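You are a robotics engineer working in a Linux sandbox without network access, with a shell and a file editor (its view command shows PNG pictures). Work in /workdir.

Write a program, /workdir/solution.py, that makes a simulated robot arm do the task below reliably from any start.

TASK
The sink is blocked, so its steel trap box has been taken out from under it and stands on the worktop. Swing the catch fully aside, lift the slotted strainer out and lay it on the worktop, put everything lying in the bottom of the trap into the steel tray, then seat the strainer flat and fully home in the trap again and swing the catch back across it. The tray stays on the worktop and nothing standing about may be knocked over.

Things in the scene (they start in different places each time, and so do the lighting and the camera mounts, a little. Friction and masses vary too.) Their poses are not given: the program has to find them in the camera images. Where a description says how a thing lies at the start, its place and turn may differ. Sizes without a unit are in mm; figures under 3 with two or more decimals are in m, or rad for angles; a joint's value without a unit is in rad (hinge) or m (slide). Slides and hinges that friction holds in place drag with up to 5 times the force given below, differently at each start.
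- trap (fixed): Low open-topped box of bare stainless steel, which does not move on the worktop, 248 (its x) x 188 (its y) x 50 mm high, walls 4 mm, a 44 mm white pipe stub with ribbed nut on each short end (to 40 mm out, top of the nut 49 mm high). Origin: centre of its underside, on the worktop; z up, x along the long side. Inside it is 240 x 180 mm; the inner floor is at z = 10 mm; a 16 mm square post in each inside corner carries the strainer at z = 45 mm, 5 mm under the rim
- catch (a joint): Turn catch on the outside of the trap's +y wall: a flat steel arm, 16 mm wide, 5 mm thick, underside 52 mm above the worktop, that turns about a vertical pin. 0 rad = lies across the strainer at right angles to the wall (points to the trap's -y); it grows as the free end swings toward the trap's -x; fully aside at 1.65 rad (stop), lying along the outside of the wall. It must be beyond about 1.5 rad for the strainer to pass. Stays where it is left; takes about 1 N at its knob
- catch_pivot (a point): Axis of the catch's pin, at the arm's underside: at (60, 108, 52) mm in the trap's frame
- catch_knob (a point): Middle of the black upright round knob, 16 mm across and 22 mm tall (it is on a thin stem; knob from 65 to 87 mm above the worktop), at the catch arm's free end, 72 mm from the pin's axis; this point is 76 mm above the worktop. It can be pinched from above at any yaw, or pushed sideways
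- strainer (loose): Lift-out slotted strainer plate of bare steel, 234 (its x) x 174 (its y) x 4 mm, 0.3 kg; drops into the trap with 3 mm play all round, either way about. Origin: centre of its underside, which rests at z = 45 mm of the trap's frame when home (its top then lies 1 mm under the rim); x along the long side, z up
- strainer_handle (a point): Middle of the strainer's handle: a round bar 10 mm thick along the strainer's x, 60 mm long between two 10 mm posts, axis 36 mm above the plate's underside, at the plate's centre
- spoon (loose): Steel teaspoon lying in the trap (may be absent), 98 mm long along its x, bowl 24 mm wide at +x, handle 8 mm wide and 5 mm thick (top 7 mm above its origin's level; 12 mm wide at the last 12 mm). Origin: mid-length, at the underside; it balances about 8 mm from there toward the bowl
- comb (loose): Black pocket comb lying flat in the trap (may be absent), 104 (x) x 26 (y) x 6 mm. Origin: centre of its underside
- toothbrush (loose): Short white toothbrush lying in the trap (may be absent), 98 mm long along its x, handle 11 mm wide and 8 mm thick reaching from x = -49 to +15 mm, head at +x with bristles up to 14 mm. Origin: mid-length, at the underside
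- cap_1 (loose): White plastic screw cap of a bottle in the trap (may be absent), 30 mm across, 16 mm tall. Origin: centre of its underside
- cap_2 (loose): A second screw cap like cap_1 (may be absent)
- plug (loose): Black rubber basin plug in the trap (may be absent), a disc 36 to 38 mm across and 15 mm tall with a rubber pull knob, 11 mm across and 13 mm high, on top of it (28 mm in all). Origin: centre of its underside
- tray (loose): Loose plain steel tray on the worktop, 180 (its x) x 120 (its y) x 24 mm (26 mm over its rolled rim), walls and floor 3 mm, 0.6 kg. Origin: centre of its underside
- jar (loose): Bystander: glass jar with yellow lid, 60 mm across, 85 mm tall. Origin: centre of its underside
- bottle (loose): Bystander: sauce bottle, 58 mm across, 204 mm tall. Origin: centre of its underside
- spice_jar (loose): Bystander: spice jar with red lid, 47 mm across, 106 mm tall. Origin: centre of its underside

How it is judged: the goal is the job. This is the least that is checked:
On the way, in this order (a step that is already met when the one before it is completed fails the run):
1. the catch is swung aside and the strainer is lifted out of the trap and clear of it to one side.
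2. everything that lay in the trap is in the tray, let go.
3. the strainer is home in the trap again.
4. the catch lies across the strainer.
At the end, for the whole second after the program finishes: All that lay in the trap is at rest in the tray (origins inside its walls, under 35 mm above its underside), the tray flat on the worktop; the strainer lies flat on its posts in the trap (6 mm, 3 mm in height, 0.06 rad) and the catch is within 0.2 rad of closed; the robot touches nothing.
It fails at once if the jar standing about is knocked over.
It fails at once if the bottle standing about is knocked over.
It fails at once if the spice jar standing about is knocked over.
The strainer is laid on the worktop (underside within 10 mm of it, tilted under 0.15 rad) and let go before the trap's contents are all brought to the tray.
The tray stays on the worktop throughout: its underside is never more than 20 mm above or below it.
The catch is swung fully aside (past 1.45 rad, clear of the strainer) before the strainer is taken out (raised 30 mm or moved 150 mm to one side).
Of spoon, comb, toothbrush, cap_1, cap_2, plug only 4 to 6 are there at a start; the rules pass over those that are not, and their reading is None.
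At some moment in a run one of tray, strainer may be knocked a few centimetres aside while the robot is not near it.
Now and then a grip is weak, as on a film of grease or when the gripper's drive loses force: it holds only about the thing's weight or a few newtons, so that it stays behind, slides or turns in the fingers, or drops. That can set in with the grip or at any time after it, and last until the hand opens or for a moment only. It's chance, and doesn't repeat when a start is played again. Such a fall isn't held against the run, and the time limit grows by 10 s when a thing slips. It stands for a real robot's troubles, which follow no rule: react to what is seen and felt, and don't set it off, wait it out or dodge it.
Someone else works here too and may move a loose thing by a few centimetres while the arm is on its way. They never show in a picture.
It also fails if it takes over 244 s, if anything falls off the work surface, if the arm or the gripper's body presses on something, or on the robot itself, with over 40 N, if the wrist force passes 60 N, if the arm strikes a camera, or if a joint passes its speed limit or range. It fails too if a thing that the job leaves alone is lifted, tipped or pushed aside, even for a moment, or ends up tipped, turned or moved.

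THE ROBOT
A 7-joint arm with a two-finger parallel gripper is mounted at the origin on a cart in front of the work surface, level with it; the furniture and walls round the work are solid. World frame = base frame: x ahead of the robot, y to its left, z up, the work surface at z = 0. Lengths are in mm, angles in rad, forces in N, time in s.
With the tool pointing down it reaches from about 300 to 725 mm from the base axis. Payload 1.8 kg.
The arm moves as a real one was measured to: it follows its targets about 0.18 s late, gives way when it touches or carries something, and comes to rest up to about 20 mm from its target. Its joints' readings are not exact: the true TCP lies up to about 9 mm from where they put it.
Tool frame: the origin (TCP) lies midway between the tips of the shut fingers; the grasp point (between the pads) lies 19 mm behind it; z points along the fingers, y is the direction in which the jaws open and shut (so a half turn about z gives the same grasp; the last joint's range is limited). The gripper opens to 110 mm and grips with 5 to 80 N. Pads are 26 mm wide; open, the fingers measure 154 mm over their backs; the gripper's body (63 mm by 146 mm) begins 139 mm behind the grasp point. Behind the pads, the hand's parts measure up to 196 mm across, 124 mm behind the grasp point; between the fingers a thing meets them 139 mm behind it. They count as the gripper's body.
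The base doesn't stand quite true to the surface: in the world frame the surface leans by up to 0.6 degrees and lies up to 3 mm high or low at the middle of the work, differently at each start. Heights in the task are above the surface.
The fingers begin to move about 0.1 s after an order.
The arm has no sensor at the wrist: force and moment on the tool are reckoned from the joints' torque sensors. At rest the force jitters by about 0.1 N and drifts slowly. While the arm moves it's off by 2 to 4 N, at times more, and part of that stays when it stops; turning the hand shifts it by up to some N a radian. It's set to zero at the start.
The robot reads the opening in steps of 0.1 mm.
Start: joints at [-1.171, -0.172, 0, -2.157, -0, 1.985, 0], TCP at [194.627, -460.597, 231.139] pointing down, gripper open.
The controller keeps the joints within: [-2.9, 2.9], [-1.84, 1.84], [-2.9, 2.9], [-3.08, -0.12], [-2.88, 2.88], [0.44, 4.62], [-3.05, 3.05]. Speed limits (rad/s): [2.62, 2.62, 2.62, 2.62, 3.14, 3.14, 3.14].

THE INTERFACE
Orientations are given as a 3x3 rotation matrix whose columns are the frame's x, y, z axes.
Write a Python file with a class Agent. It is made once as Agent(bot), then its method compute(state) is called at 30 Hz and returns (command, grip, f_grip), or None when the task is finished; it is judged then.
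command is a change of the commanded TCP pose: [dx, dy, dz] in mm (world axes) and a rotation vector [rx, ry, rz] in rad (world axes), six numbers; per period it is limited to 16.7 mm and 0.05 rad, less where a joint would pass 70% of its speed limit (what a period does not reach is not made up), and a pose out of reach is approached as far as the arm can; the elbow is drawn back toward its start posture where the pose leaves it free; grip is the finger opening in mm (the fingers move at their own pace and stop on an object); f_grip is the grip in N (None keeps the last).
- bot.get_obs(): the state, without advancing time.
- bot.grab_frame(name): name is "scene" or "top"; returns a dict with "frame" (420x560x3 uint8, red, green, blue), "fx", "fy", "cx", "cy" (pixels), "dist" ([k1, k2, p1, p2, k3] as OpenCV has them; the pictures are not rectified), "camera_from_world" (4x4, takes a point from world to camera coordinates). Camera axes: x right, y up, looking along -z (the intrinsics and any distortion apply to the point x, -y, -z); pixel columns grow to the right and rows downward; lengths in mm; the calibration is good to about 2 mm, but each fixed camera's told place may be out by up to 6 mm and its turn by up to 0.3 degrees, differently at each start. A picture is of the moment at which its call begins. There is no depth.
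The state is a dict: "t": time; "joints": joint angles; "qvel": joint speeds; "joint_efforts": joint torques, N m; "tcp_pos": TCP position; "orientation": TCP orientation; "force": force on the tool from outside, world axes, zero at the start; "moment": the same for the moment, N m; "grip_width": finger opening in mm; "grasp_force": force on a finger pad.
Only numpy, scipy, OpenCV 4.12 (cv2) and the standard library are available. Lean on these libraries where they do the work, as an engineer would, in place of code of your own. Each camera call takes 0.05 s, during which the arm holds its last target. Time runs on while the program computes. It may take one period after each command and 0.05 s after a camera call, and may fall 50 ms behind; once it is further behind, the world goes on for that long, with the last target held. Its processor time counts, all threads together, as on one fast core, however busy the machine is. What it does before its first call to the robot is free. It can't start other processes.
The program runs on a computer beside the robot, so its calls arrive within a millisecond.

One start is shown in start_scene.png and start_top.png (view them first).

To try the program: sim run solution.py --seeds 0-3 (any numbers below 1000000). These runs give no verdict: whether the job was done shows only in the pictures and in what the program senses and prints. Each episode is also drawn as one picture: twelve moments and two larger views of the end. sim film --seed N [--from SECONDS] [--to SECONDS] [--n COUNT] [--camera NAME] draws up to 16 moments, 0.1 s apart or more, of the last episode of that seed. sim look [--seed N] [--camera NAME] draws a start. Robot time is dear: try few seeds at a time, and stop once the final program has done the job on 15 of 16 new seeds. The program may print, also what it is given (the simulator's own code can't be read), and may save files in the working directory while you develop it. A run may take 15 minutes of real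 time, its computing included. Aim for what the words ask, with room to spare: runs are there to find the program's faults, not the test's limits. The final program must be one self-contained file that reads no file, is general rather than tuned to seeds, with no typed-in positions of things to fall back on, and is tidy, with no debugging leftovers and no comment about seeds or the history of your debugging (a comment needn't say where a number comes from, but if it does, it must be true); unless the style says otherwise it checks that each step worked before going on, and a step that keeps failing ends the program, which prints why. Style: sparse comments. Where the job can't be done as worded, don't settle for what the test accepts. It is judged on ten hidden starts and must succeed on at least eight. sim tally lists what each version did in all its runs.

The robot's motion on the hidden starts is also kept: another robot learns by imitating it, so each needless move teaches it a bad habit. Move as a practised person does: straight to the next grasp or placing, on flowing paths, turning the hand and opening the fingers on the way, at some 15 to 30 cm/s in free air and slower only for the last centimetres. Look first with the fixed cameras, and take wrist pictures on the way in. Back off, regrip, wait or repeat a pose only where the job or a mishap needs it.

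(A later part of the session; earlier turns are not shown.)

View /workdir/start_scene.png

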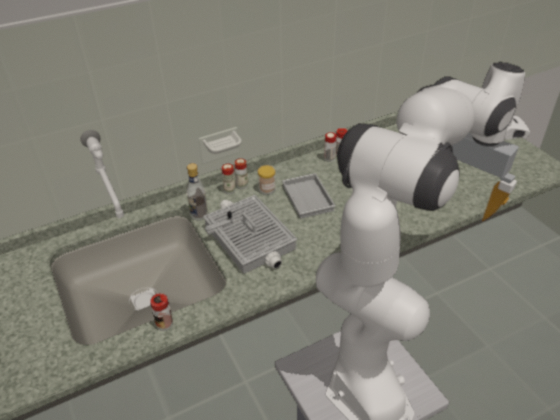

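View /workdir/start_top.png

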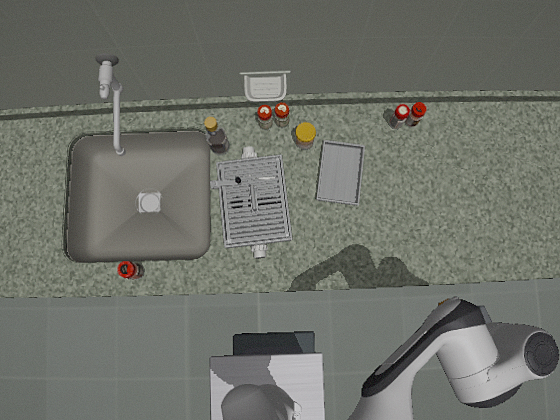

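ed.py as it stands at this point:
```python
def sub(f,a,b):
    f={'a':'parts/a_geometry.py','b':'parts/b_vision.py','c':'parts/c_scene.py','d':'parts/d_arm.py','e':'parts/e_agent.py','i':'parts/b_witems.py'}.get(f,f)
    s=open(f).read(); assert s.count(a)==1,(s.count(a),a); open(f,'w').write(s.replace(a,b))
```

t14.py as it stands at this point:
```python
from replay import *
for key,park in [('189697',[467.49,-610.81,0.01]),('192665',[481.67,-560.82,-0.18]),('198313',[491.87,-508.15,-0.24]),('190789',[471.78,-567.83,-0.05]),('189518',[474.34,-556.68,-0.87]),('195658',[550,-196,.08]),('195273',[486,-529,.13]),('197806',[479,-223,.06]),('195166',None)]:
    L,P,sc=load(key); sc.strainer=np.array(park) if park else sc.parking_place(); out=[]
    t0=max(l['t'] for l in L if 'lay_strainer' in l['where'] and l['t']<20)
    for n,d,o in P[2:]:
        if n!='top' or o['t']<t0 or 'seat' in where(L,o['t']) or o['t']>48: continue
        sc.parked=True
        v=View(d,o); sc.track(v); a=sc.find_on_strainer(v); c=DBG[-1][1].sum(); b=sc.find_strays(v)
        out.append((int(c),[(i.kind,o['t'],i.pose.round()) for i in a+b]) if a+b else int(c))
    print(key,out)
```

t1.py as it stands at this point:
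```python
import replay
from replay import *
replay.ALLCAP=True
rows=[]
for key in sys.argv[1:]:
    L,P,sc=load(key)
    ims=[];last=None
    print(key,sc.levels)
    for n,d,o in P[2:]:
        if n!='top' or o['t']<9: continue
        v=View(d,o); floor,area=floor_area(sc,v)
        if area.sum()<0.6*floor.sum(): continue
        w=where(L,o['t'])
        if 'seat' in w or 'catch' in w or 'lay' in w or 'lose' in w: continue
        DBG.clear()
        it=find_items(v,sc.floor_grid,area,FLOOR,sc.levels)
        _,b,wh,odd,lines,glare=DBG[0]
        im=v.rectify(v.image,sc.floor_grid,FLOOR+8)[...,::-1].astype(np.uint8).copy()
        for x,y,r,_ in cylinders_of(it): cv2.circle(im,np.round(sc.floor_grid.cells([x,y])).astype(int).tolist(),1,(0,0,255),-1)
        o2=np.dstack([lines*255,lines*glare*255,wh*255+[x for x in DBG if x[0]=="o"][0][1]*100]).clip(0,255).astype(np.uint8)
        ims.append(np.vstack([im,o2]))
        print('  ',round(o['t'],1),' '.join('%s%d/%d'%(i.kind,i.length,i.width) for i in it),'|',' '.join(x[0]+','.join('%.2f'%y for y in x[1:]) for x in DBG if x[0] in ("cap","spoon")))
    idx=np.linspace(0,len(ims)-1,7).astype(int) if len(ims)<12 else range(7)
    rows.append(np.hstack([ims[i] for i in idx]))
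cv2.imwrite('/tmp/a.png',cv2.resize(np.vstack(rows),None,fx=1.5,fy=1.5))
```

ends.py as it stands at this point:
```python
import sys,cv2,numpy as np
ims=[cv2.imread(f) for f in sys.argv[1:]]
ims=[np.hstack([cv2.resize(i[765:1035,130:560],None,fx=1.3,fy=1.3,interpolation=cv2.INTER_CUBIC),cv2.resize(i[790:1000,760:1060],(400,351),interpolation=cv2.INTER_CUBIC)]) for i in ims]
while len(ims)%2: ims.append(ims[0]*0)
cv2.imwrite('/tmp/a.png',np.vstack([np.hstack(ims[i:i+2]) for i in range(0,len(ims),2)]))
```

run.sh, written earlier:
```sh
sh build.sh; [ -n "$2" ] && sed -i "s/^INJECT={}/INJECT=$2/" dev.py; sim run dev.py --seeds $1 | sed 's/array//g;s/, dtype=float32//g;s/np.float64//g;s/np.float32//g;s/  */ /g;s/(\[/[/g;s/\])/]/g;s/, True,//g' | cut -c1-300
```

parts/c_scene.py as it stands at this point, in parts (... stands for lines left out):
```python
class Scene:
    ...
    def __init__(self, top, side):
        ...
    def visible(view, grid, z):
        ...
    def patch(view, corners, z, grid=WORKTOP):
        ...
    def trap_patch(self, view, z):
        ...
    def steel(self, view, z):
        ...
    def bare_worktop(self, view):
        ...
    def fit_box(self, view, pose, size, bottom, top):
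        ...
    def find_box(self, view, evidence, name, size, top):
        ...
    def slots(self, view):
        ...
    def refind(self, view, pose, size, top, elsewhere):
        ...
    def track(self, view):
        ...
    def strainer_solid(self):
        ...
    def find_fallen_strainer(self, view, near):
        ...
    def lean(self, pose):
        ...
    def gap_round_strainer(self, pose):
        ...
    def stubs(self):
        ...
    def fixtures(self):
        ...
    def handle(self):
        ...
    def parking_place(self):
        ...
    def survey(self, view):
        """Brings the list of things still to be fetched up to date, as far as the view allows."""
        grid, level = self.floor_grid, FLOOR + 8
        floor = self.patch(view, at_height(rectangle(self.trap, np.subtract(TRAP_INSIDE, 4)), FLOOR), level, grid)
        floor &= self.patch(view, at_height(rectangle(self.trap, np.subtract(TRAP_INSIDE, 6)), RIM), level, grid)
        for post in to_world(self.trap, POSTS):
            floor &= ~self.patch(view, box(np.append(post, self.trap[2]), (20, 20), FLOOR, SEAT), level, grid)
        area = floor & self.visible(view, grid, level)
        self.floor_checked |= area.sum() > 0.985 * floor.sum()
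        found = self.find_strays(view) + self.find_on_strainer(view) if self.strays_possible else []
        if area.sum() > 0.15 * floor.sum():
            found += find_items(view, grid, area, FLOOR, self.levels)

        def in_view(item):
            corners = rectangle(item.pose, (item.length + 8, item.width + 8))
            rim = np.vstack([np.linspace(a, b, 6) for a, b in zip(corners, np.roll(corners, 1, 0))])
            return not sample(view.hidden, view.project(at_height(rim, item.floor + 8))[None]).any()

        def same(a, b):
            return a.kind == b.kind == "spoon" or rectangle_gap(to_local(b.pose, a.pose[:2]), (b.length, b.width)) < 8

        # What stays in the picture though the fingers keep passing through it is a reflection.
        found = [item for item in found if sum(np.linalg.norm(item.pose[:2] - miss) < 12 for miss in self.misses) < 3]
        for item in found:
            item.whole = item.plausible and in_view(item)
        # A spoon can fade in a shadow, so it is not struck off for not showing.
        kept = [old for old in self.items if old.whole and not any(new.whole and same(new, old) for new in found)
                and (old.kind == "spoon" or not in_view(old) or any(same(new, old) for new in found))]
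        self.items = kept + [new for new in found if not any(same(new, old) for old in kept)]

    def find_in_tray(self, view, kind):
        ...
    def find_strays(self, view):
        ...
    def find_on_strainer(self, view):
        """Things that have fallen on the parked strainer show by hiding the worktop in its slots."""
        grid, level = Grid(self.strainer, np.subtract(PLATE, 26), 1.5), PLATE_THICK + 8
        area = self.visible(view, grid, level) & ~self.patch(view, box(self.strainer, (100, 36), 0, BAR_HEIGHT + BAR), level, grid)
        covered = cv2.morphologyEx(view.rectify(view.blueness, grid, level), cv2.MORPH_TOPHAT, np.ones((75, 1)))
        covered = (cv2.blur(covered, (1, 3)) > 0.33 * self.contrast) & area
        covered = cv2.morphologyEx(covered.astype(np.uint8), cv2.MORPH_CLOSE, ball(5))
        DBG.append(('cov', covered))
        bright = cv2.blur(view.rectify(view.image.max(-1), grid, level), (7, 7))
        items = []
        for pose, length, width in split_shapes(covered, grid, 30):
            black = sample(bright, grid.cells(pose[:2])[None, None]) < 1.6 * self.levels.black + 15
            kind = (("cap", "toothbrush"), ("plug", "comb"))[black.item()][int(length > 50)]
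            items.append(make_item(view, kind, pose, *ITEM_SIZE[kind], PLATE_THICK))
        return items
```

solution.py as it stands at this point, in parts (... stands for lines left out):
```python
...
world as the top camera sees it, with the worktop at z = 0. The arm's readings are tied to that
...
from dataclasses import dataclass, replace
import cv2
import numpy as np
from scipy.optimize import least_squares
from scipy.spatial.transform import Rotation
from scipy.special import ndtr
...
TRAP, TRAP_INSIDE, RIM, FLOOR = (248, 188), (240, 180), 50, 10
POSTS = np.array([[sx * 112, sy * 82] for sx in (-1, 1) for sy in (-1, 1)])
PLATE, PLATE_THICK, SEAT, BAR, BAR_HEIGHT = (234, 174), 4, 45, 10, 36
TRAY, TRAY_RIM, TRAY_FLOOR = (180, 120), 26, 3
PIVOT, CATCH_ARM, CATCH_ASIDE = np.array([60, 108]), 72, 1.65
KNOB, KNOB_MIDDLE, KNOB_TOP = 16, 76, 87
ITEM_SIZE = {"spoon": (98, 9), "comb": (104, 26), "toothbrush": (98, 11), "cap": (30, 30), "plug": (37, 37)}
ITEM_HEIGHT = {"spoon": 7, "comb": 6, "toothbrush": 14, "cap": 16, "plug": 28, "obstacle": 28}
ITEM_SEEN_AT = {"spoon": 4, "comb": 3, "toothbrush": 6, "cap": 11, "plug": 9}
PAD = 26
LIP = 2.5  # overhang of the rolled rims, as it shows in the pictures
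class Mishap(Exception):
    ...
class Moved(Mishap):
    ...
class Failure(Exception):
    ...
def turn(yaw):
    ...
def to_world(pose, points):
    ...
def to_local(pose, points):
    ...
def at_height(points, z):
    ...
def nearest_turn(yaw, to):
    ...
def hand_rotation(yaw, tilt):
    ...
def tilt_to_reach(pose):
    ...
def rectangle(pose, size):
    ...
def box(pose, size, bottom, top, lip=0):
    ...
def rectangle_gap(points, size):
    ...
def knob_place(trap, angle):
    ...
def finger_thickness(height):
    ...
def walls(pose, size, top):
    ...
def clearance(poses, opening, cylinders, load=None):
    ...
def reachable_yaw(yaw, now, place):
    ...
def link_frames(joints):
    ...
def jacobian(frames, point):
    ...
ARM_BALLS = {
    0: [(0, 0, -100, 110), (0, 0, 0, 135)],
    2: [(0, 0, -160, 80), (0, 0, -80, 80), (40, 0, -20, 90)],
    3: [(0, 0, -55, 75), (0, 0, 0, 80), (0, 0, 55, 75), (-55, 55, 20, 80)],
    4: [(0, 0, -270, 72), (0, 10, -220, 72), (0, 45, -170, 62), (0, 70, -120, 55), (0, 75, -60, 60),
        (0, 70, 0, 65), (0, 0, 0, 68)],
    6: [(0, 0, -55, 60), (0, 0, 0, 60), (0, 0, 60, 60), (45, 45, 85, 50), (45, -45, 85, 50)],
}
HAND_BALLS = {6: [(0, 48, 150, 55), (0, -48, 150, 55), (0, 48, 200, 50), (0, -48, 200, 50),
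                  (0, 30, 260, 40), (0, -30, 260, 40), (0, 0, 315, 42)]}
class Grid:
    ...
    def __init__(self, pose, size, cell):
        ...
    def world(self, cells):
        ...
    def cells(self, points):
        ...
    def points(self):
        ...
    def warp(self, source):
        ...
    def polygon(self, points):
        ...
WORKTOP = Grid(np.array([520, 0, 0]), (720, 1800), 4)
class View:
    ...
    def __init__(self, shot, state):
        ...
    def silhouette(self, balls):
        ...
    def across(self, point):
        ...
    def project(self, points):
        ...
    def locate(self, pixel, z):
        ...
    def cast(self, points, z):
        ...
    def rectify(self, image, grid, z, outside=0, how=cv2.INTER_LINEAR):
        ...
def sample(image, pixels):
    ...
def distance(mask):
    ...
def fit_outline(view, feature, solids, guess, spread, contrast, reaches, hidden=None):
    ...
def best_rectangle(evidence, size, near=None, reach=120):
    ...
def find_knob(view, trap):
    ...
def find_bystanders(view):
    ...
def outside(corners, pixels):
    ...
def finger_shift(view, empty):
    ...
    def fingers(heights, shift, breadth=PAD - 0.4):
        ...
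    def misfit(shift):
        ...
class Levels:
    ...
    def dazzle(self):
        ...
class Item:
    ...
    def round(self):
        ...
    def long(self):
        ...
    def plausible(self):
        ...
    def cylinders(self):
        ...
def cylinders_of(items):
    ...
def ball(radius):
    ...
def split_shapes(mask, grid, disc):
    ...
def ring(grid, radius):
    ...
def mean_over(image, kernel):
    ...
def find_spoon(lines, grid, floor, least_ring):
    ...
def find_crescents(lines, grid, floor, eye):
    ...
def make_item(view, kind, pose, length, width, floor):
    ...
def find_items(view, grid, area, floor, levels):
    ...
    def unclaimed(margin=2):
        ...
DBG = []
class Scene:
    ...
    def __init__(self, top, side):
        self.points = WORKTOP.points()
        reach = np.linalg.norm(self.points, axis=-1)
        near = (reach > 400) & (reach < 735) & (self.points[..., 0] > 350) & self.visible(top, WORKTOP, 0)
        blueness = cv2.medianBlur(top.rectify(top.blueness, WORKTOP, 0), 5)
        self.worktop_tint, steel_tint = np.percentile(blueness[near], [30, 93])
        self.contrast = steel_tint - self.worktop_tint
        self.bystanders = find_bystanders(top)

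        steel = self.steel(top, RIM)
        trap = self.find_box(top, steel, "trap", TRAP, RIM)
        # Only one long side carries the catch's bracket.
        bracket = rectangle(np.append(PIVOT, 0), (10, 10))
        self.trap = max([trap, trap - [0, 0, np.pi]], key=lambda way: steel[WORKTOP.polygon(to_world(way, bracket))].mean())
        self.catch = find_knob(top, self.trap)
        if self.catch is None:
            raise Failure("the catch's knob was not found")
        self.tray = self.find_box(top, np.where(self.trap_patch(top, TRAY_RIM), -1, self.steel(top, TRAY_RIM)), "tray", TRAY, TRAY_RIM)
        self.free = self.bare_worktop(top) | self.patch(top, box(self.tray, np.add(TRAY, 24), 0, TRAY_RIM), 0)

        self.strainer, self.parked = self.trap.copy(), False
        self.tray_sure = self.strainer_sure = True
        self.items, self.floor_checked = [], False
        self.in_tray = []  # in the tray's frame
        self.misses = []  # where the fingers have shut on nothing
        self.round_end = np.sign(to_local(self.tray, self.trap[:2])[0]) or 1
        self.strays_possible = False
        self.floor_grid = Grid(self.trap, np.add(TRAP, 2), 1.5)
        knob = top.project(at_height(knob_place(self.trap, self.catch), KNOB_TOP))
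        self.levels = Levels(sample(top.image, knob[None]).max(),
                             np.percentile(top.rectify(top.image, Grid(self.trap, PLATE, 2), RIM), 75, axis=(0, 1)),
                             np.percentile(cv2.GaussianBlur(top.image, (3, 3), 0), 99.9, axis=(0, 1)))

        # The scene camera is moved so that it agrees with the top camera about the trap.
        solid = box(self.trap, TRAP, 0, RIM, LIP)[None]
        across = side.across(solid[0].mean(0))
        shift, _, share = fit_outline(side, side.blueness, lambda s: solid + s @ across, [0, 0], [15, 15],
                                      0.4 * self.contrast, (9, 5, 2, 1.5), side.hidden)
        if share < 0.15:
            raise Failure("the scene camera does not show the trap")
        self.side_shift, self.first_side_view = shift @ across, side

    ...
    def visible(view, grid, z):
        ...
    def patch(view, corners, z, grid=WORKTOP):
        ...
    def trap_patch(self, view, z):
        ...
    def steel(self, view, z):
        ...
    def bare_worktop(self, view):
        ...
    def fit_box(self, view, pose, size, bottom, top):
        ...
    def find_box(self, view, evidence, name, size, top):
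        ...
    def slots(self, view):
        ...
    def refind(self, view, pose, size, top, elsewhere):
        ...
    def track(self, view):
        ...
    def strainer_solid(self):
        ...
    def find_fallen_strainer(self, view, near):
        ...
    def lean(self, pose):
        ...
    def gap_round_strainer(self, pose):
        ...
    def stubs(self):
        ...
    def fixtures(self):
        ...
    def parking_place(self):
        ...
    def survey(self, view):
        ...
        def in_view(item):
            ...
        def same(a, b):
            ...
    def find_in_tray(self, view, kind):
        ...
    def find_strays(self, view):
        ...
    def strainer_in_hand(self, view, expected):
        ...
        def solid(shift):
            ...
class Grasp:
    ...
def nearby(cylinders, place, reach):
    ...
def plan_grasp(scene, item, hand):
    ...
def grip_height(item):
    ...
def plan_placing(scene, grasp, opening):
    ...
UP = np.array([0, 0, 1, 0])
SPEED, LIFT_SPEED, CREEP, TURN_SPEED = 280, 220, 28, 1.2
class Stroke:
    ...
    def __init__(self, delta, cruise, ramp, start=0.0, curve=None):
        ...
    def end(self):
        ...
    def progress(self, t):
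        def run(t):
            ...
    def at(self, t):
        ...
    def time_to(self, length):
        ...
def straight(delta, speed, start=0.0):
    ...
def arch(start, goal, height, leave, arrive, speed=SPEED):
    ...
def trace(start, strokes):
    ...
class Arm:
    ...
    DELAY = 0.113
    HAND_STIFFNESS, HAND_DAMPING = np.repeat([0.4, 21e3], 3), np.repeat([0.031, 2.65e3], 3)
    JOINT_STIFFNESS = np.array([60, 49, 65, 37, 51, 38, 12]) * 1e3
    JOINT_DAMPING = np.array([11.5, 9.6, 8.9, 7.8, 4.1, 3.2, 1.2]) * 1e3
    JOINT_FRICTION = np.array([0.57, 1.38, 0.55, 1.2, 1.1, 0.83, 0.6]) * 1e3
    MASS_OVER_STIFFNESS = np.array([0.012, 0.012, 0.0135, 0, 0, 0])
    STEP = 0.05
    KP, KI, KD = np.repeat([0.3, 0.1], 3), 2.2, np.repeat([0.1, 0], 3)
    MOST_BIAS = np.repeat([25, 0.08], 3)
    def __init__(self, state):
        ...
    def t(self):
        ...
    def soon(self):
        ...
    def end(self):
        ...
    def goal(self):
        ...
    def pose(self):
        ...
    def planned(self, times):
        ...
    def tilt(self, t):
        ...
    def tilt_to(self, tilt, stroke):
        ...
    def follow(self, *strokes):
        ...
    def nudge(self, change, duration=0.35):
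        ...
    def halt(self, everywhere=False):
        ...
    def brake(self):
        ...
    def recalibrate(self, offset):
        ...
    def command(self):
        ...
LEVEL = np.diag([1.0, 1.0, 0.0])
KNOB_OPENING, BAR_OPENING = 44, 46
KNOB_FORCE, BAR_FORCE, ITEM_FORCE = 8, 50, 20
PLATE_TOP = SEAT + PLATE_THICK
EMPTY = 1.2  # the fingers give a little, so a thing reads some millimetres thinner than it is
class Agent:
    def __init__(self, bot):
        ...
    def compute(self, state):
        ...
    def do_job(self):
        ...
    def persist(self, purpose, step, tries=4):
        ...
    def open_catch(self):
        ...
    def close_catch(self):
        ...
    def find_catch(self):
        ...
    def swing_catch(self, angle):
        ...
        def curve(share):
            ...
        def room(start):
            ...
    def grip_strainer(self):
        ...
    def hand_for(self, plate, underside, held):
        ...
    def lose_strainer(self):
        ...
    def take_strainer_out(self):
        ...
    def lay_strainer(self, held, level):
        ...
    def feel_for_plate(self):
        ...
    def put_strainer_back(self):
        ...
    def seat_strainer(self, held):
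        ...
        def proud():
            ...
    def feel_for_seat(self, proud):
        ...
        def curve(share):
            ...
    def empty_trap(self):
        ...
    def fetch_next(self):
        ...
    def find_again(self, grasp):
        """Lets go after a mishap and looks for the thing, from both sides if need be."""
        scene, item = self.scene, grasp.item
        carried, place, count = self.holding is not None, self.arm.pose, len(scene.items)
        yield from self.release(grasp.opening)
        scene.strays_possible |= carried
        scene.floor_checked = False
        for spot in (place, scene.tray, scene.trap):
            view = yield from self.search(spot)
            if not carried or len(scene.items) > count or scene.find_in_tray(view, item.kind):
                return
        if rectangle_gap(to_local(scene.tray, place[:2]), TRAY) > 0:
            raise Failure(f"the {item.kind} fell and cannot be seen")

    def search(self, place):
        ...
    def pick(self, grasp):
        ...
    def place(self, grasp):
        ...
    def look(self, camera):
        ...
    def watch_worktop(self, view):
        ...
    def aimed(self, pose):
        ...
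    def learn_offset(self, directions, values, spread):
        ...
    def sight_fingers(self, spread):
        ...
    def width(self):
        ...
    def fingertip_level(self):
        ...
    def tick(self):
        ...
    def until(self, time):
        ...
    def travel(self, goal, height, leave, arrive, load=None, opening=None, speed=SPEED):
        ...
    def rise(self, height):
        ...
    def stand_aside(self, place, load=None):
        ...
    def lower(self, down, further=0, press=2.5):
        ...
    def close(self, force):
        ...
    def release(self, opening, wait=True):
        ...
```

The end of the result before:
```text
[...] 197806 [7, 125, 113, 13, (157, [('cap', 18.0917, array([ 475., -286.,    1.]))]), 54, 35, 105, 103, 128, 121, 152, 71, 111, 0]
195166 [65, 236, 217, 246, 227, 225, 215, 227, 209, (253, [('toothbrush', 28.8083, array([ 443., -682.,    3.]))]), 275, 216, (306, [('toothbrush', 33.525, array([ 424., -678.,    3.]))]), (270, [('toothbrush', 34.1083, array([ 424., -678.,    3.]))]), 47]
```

```bash
cd /workdir; python - <<'E'
from ed import sub
sub('c','''        grid, level = Grid(self.strainer, np.subtract(PLATE, 26), 1.5), PLATE_THICK + 8
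        area = self.visible(view, grid, level) & ~self.patch(view, box(self.strainer, (100, 36), 0, BAR_HEIGHT + BAR), level, grid)
''','''        grid, level = Grid(self.strainer, PLATE, 1.5), PLATE_THICK + 8
        area = self.patch(view, at_height(rectangle(self.strainer, np.subtract(PLATE, 40)), PLATE_THICK), level, grid)
        area &= ~self.patch(view, box(self.strainer, (106, 40), 0, BAR_HEIGHT + BAR), level, grid)
        area &= self.visible(view, grid, level)
''')
sub('c','''        found = self.find_strays(view) + self.find_on_strainer(view) if self.strays_possible else []
''','''        found = []
        if self.tray_sure and self.strainer_sure:
            found += self.find_strays(view) if self.strays_possible else []
            found += self.find_on_strainer(view) if self.dropped else []
''')
sub('c','self.strays_possible = False','self.strays_possible = self.dropped = False')
sub('e','''        scene.strays_possible |= carried
''','''        scene.strays_possible |= carried
        scene.dropped |= carried and rectangle_gap(to_local(scene.strainer, place[:2]), PLATE) < 50
''')
E
python t14.py | grep -v moved;  sh run.sh 28,29,30 "{3:150,5:230,7:75}"
```

```text
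189697 [1, 0, 0, 6, 3, 12, 3, 2, 1, 33, 74, 25, 116, 183, 72, 106, 104, 33, 0]
192665 [2, 8, 10, 9, 17, 5, 10, 2, 7, 11, 8, 6, 5, 1, 5, 0]
198313 [38, 52, 45, 11, 51, 19, 22, 32, 26, 24, 37, 10, 14, 23, 24, 17, 48, 14, 39, 30]
190789 [1, 6, 12, 16, 25, 91, 12, 8, 7, 54, 10, 5, 17, 45, 0]
189518 [0, (0, [('cap', 15.9917, array([ 606., -516.,    0.])), ('toothbrush', 15.9917, array([ 567., -462.,    2.]))]), 0, 30, 28, 0, 4, 41, 4, (381, [('toothbrush', 36.3, array([ 470., -413.,   -3.]))]), 0, 0, 0, 0, 0]
195658 [12, 3, 11, 5, 7, (274, [('cap', 21.7583, array([ 464., -140.,    3.]))]), 2, 4, 3, 6, 11, 10, 3, 11, 0, 6, 31, 4]
195273 [0, 12, 17, 11, 23, 12, 7, 33, 26, 17, 31, 8, 23, 16, 12, 7, 33, 0]
197806 [0, 17, 12, 5, 4, 12, 16, 12, 7, 26, 14, 15, 12, 12, 0]
195166 [0, 31, 28, 29, 25, 26, 2, 11, 10, 65, 48, 6, 36, 30, 0]
seed 28: ran (73.93 s, 0.59 s of it while the program computed)
 peaks (forces smoothed over 0.04 s; joint_speed as a share of its limit): {'wrist_N': 11.68, 'joint_speed': 0.59}; upsets: ['strainer knocked at 27.6 s']
 printed:
 knob 13.818 [-17.21 114.09] 1.6495108964189833 [ 11.38 -12.3 1.54 0. ]
 touch [542.26 84.68 54.26 -0.19] [543.3 84.44 58. -0.18]
 bar 6.063000000000001 [-0.59 -0. -5.81] [ 7.57 -9.92 6.58 0. ] [0. 0.]
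 laid -1.1286920904092135
 items 10.7917 [('plug', 37, 37 [ 1., 51.]), ('comb', 81, 22, np.False_, [ -5., -18.]), ('cap', 30, 30 [-67., 51.]), ('cap', 30, 30 [70., 54.]), ('toothbrush', 98, 11 [ 70., -29.])] [('spoon', [0.62, 1.79]), ('cap', [1. , 1. , 0.49])] False 0.98
 grasp plug [553.7 134.32 14. 1.37] 57 11.1
 down [-1.92 -0.13 -1.37 -0. ]
 width 32.994 19.98833163175732
 stretch [ 472.6 -135.75 0.01] [ 474.51 -135.45 0.01]
 INJECT 3 14.4583 [553.78 -8.46 74.59 1.09]
 17.1 s, while trying to bring a thing to the tray: it slipped out of the fingers
 items 17.1083 [('plug', 37, 37 [ -61., -114.]), ('cap', 30, 30 [ -58., -183.]), ('comb', 104, 26 [ -7., -29.]), ('spoon', 98, 9 [-67., -35.]), ('cap', 30, 30 [-67., 51.]), ('cap', 30, 30 [70., 54.]), ('toothbrush', 98, 11 [ 70., -29.])] [('spoon', [0.97, 2.27]), ('cap', [1. , 1. , 0.47])] True 0.98
 grasp plug [462.92 -16.58 4. 1.37] 57 6.6
 down [ 0.46 -0.65 -1.24 -0. ]
 width 32.853 19.996991367079318
 placed [50. 0. 8.5 0.39] 0.6581023125327476
 items 22.5083 [('comb', 104, 26 [ -7., -29.]), ('spoon', 98, 9 [-67., -34.]), ('cap', 30, 30 [-67., 51.]), ('cap', 30, 30 [70., 54.]), ('toothbrush', 98, 11 [ 70., -29.])] [('spoon', [0.94, 2.29]), ('cap', [1. , 1. , 0.47])] True 0.98
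 grasp cap [622.26 125.04 14. 0.98] 46 6.7
 down [-0.94 -0.7 -1.01 -0. ]
 width 26.649 19.99056989327073
 INJECT 5 26.9417 [591.47 -99.01 74.48 1.29]
 strainer moved [ 443.41 -165.6 0.01] True
 30.0 s, while trying to bring a thing to the tray: it slipped out of the fingers
 items 30.0083 [('comb', 104, 26 [ -7., -29.]), ('spoon', 98, 9 [-67., -34.]), ('cap', 30, 30 [-67., 51.]), ('toothbrush', 98, 11 [ 70., -29.]), ('toothbrush', 98, 11 [ -22., -200.])] [('spoon', [0.61, 1.06]), ('cap', [0.43])] False 0.98
 grasp spoon [471.72 68.42 10. 1.53] 29 12.5
 down [ 0.18 0.9 -0.78 0. ]
 width 5.4990000000000006 20.00001959502697
 placed [-19. -31. 4.5 -0. ] 0.29184442394574184
 items 34.475 [('toothbrush', 98, 11 [ 21., -200.]), ('comb', 104, 26 [ -7., -29.]), ('cap', 30, 30 [-67., 51.]), ('toothbrush', 98, 11 [ 70., -29.])] [('spoon', [0.61, 1.76]), ('cap', [1. , 0.42])] True 0.98
 grasp toothbrush [ 527.91 -116.41 4. -1.01] 31 18.0
 down [-2. -1.28 -0.47 0.01]
 width 15.369000000000002 19.210632872227507
 INJECT 7 37.675 [ 522.18 -139.11 76.04 -0.9 ]
 41.2 s, while trying to bring a thing to the tray: it slipped out of the fingers
 items 41.2083 [('comb', 104, 26 [ -7., -29.]), ('cap', 30, 30 [-67., 51.]), ('toothbrush', 98, 11 [ 70., -29.]), ('cap', 30, 30 [-140., -223.])] [('spoon', [0.99, 2.11]), ('cap', [0.04])] False 0.98
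 grasp cap [ 364.94 -109.27 8. 0.05] 50 22.4
 down [-1.76 1.91 -1.78 0. ]
 width 0.42300000000000004 0.0
 45.7 s, while trying to bring a thing to the tray: the fingers found no cap
 items 45.675 [('comb', 104, 26 [ -7., -29.]), ('cap', 30, 30 [-67., 51.]), ('toothbrush', 98, 11 [ 70., -29.])] [('spoon', [0.62, 1.79]), ('cap', [1. , 0.46])] True 0.98
 grasp comb [531.26 57.41 10. 1.25] 46 25.3
 down [ 1.15 0.38 0.03 -0. ]
 width 23.547 19.99976523220539
 placed [-24. 0. 4.5 -0. ] 0.29470109434031677
 items 51.475 [('cap', 30, 30, False, [-144., -229.]), ('cap', 30, 30 [-67., 51.]), ('toothbrush', 98, 11 [ 70., -29.])] [('spoon', [0.61, 1.78]), ('cap', [1. , 0.44])] True 0.98
 grasp toothbrush [603.81 34.09 10. 1.26] 31 10.2
 down [-0.68 0.03 0.07 -0. ]
 width 8.742 20.583755120303657
 placed [-34. 31. 4.5 0. ] -0.8135163118847135
 items 56.6417 [('cap', 30, 30 [-67., 51.])] [('spoon', [0.59, 0.76]), ('cap', [1. , 0.18])] True 0.98
 grasp cap [486.72 146.82 14. 1.37] 50 8.1
 down [-1.7 -1.19 -0.94 -0.01]
 width 26.649 19.98354497787659
 placed [50. 36. 8.5 1.57] -1.0173892482874347
 items 62.275 [] [('cap', [0.1])] True 0.98
 touch [ 442.19 -166.13 2.03 0.01] [ 442.12 -165.54 10.9 0. ]
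 bar 6.063000000000001 [-0.64 -0. -5.27] [ 7.57 -9.92 6.58 0. ] [0. 0.]
 seat -0.6895421827342645 [2.16 0.04]
 knob 13.959000000000001 [60.08 34.6 ] -0.001074388321048509 [ 7.57 -9.92 6.58 0. ]
 log 188634
seed 29: ran (60.92 s, 0.55 s of it while the program computed)
 peaks (forces smoothed over 0.04 s; joint_speed as a share of its limit): {'wrist_N': 33.54, 'joint_speed': 0.58}; upsets: ['tray knocked at 20.5 s']
 printed:
 knob 13.818 [-13.36 113.26] 1.6423810339229699 [12.03 -4.71 1.38 0. ]
 touch [544.16 -33.66 51.44 -0.09] [543.56 -34.61 58. -0.09]
 bar 6.063000000000001 [-1.99 -0. -5.49] [11.55 -5.42 3.75 0. ] [0. 0.]
 laid 6.562077255813836
 items 11.5417 [('plug', 37, 37 [65., 50.]), ('comb', 104, 26 [ 67., -34.]), ('cap', 30, 30 [-67., 50.])] [('spoon', [0.44, 0.72]), ('cap', [0.95, 0.73])] True 0.95
 grasp plug [612.58 9.47 14. 0.98] 53 8.4
 down [-1.37 -0.41 -1.77 -0. ]
 width 32.994 19.99907158431597
 strainer moved [ 492.44 -541.49 -0.09] True
 stretch [ 483.97 -543.74 -0.09] [ 492.44 -541.49 -0.09]
 INJECT 3 16.1083 [ 558.42 -122.67 74.75 0.63]
 19.1 s, while trying to bring a thing to the tray: it slipped out of the fingers
 items 19.1083 [('comb', 104, 26 [ 67., -34.]), ('cap', 30, 30 [-67., 50.]), ('plug', 34, 20 [ -26., -115.])] [('cap', [0.1])] False 0.95
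 grasp cap [480.95 21.61 14. -1.18] 50 7.8
 down [-1.09 0.62 -0.47 0.01]
 width 26.649 20.00067955814302
 tray moved [ 531.96 -353.41 2.89] True
 placed [50. 0. 8.5 -3.53] -1.9744518893968994
 items 23.6417 [('plug', 32, 16 [ -27., -113.]), ('comb', 104, 26 [ 67., -34.])] [('spoon', [0.48, 0.59]), ('cap', [0.73])] True 0.95
 grasp comb [605.75 -44.7 10. -1.51] 46 8.9
 down [-0.83 0. 0.18 0. ]
 width 23.547 20.331586860538664
 INJECT 5 27.6583 [ 546.61 -260.93 75.77 -0.62]
 30.6 s, while trying to bring a thing to the tray: it slipped out of the fingers
 items 30.575 [('plug', 35, 18 [ -26., -115.])] [('spoon', [0.54, 0.66]), ('cap', [0.96, 0.16])] False 0.95
 grasp plug [ 507.24 -147.31 4. -0.13] 30.099050155967017 -11.5
 down [ 0.64 -0.49 33.82 -0. ]
 down again 37.23139877445919
 34.8 s, while trying to bring a thing to the tray: the fingers came down on something by the plug
 items 34.8417 [('plug', 35, 21 [ -24., -114.])] [('spoon', [0.48, 0.59]), ('cap', [0.72])] True 0.95
 grasp plug [ 509.23 -146.1 4. -0.17] 40.74647132503061 -11.5
 down [-0.05 -0.11 42.08 0. ]
 down again 4.876832447712644
 41.4 s, while trying to bring a thing to the tray: the fingers came down on something by the plug
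 items 41.4167 [('plug', 34, 19 [ -26., -114.])] [('spoon', [0.48, 0.58]), ('cap', [0.73])] True 0.95
 grasp plug [ 507.77 -145.74 4. -0.22] 39.44751635597123 -12.1
 down [ 0.65 -0.27 40.59 0. ]
 down again 5.462718164134287
 48.0 s, while trying to bring a thing to the tray: the fingers came down on something by the plug
 items 48.0 [('plug', 34, 25 [ -34., -117.])] [('spoon', [0.48, 0.59]), ('cap', [0.74])] True 0.95
 grasp plug [ 499.22 -148.27 4. -0.29] 44.59581116997944 -9.0
 down [ 0.88 -0.47 40.01 0. ]
 down again 4.933563712881472
 54.5 s, while trying to bring a thing to the tray: the fingers came down on something by the plug
 items 54.5 [('plug', 34, 25 [ -36., -117.])] [('spoon', [0.47, 0.58]), ('cap', [0.76])] True 0.95
 grasp plug [ 497.51 -148. 4. -0.45] 44.50019387275938 -11.4
 down [ 0.51 -0.35 40.5 0. ]
 down again 44.355867154083334
 59.5 s, while trying to bring a thing to the tray: the fingers came down on something by the plug
 Stopped: could not bring a thing to the tray: the fingers came down on something by the plug
 log 194932
seed 30: ran (68.63 s, 0.51 s of it while the program computed)
 peaks (forces smoothed over 0.04 s; joint_speed as a share of its limit): {'wrist_N': 9.5, 'joint_speed': 0.45}
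 printed:
 knob 13.818 [ -9.61 113.14] 1.6445472990340935 [9.55 2.21 0.83 0. ]
 touch [495.19 29.41 49.08 0.04] [495.11 28.48 58. 0.04]
 bar 6.063000000000001 [-0.51 -0. -5.06] [11.42 1.64 0.8 0. ] [0. 0.]
 laid 4.66759294585783
 items 12.1667 [('comb', 104, 26 [ 71., -31.]), ('cap', 30, 30 [-65., 48.]), ('toothbrush', 98, 11 [ -1., -32.]), ('cap', 26, 22 [-1., 53.])] [('spoon', [0.44, 0.57])] True 0.85
 grasp cap [428.76 73.78 14. -0.98] 50 8.5
 down [-0.78 -0.33 0.47 -0. ]
 width 25.380000000000003 19.996788650751114
 strainer moved [ 486.56 -560.35 -0.16] True
 stretch [ 478.44 -566.21 -0.15] [ 486.56 -560.35 -0.16]
 INJECT 3 17.0 [487.54 -53. 74.97 -0.83]
 19.8 s, while trying to bring a thing to the tray: it slipped out of the fingers
 items 19.8 [('cap', 30, 30 [ 18., -146.]), ('comb', 104, 26 [ 71., -31.]), ('toothbrush', 98, 11 [ -1., -31.]), ('cap', 30, 22 [-2., 53.])] [('spoon', [0.47, 0.58])] True 0.85
 grasp cap [ 518.52 -117.01 4. -0.98] 50 11.5
 down [ 0.63 0.07 -1.53 -0. ]
 width 25.239 20.00216268701479
 placed [ 50. -36. 8.5 -1.57] -0.5662105489921867
 items 24.625 [('comb', 104, 26 [ 72., -31.]), ('cap', 30, 30 [-3., 52.]), ('toothbrush', 98, 11 [ -2., -31.])] [] True 0.85
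 grasp cap [490.19 80.71 14. -1.18] 50 10.8
 down [-1.63 -0.38 0.56 -0. ]
 width 25.380000000000003 20.003701178357005
 INJECT 5 28.9417 [ 525.27 -154.64 74.82 -0.74]
 31.8 s, while trying to bring a thing to the tray: it slipped out of the fingers
 items 31.825 [('comb', 104, 26 [ 72., -31.]), ('toothbrush', 98, 11 [ -2., -31.]), ('cap', 32, 22 [ 25., -237.])] [] False 0.85
 grasp toothbrush [494.78 -2.28 10. -1.67] 31 25.6
 down [ 0.21 1.32 -0.54 0. ]
 width 7.755000000000001 20.001752093212417
 placed [-24. -31. 4.5 -3.14] 0.28252576910535954
 items 36.475 [('cap', 32, 22 [ 25., -237.]), ('comb', 104, 26 [ 71., -31.])] [] True 0.85
 grasp comb [567.51 -0.13 10. -1.49] 46 4.5
 down [-0.02 -0.45 -0.22 -0.01]
 width 22.137 20.10959319036374
 41.8 s, while trying to bring a thing to the tray: it slipped out of the fingers
 items 41.8083 [('cap', 32, 22 [ 25., -237.]), ('comb', 104, 26 [ 66., -32.])] [] True 0.85
 grasp comb [562.07 -1.03 10. -1.5 ] 42 8.4
 down [ 0.93 -0.16 0.9 -0. ]
 width 21.855000000000004 20.009316859595856
 placed [-24. 0. 4.5 -3.14] 0.5233038571708439
 items 46.9917 [('cap', 32, 22 [ 25., -237.])] [] True 0.85
 grasp cap [ 529.47 -207.54 4. -2.32] 33.64959632675562 -6.1
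 down [-0.46 -0.75 5.49 0. ]
 down again 6.084578960930893
 tray moved [ 552.56 -330.52 1. ] True
 51.8 s, while trying to bring a thing to the tray: the fingers came down on something by the cap
 items 51.775 [('cap', 30, 30 [ 23., -235.])] [] True 0.85
 grasp cap [ 527.2 -205.61 4. -1.18] 50 12.6
 down [ 0.66 -0.13 -1.29 -0. ]
 width 25.239 20.000244069378823
 placed [50. 36. 8.5 -1.57] -1.7654181503748596
 items 55.8917 [] [] True 0.85
 touch [ 477.83 -566.04 9.08 -0.16] [ 478.41 -566.13 16.49 -0.16]
 bar 2.8200000000000003 [-0.83 -0. -5.32] [11.42 1.64 0.8 0. ] [0. 0.]
 seat 0.17547362550499912 [ 0.57 -0.45]
 knob 13.536000000000001 [61.51 34.05] -0.020411611268141127 [11.42 1.64 0.8 0. ]
 log 192418
seed 28 drawn, picture: /workdir/pics/film_54_28.png
seed 29 drawn, picture: /workdir/pics/film_54_29.png
seed 30 drawn, picture: /workdir/pics/film_54_30.png
3 run
```

```bash
cd /workdir; python t1.py 194932 192418 188634; cp /tmp/a.png /tmp/b.png; python ends.py pics/film_54_{28,29,30}.png
```

View /tmp/b.png

View /tmp/a.png

```text
194932 Levels(black=np.float32(33.220703), steel=array([178.5, 180.2, 185.2], dtype=float32), white=array([198.2, 195.8, 194.2], dtype=float32))
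   22.6 comb104/26 | spoon0.47,0.58 cap0.73
   23.6 comb104/26 | spoon0.48,0.59 cap0.73
   34.8  | spoon0.48,0.59 cap0.72
   41.4  | spoon0.48,0.58 cap0.73
   48.0  | spoon0.48,0.59 cap0.74
   54.5  | spoon0.47,0.58 cap0.76
   59.5  | spoon0.48,0.59 cap0.72
192418 Levels(black=np.float32(48.777344), steel=array([163.4, 165. , 168.1], dtype=float32), white=array([196.2, 196.5, 197.9], dtype=float32))
   19.8 comb104/26 toothbrush98/11 cap29/22 | spoon0.47,0.58
   24.6 comb104/26 cap30/30 toothbrush98/11 | 
   35.6 comb104/26 | 
   36.4 comb104/26 | 
   41.8 comb104/26 | 
   46.0  | 
   46.9  | 
   51.7  | 
   54.0  | 
   55.1  | 
   55.8  | 
   56.4  | 
   58.4  | 
188634 Levels(black=np.float32(43.015625), steel=array([188.1, 189.9, 196.2], dtype=float32), white=array([201.9, 200.1, 200.9], dtype=float32))
   17.1 comb104/26 spoon98/9 cap30/30 cap30/30 toothbrush98/11 | spoon0.97,2.27 cap1.00,1.00,0.47
   21.5 comb104/26 spoon98/9 cap30/30 cap30/30 toothbrush98/11 | spoon0.95,2.29 cap1.00,1.00,0.47
   22.5 comb104/26 spoon98/9 cap30/30 cap30/30 toothbrush98/11 | spoon0.94,2.29 cap1.00,1.00,0.47
   27.4 comb104/26 spoon98/9 cap30/30 toothbrush98/11 | spoon0.94,2.30 cap1.00,0.45
   33.5 comb104/26 cap30/30 toothbrush98/11 | spoon0.62,1.82 cap1.00,0.43
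   34.4 comb104/26 cap30/30 toothbrush98/11 | spoon0.61,1.76 cap1.00,0.42
   36.6 plug33/21 cap30/30 | spoon0.63,1.11 cap1.00,0.38
   37.6 plug38/21 cap30/30 | spoon0.58,1.06 cap1.00,0.31
   38.0 comb104/26 cap30/30 toothbrush98/11 | spoon0.61,1.81 cap1.00,0.42
   42.9 comb104/26 cap30/30 toothbrush98/11 | spoon0.61,1.75 cap1.00,0.44
   45.6 comb104/26 cap30/30 toothbrush98/11 | spoon0.62,1.79 cap1.00,0.46
   50.5 cap30/30 toothbrush98/11 | spoon0.61,1.77 cap1.00,0.44
   51.4 cap30/30 toothbrush98/11 | spoon0.61,1.78 cap1.00,0.44
   55.7 cap30/30 | spoon0.59,0.76 cap1.00,0.16
   56.6 cap30/30 | spoon0.59,0.76 cap1.00,0.18
   61.3  | cap0.10
   62.2  | cap0.10
   62.8  | cap0.10
   64.9  | cap0.10
```

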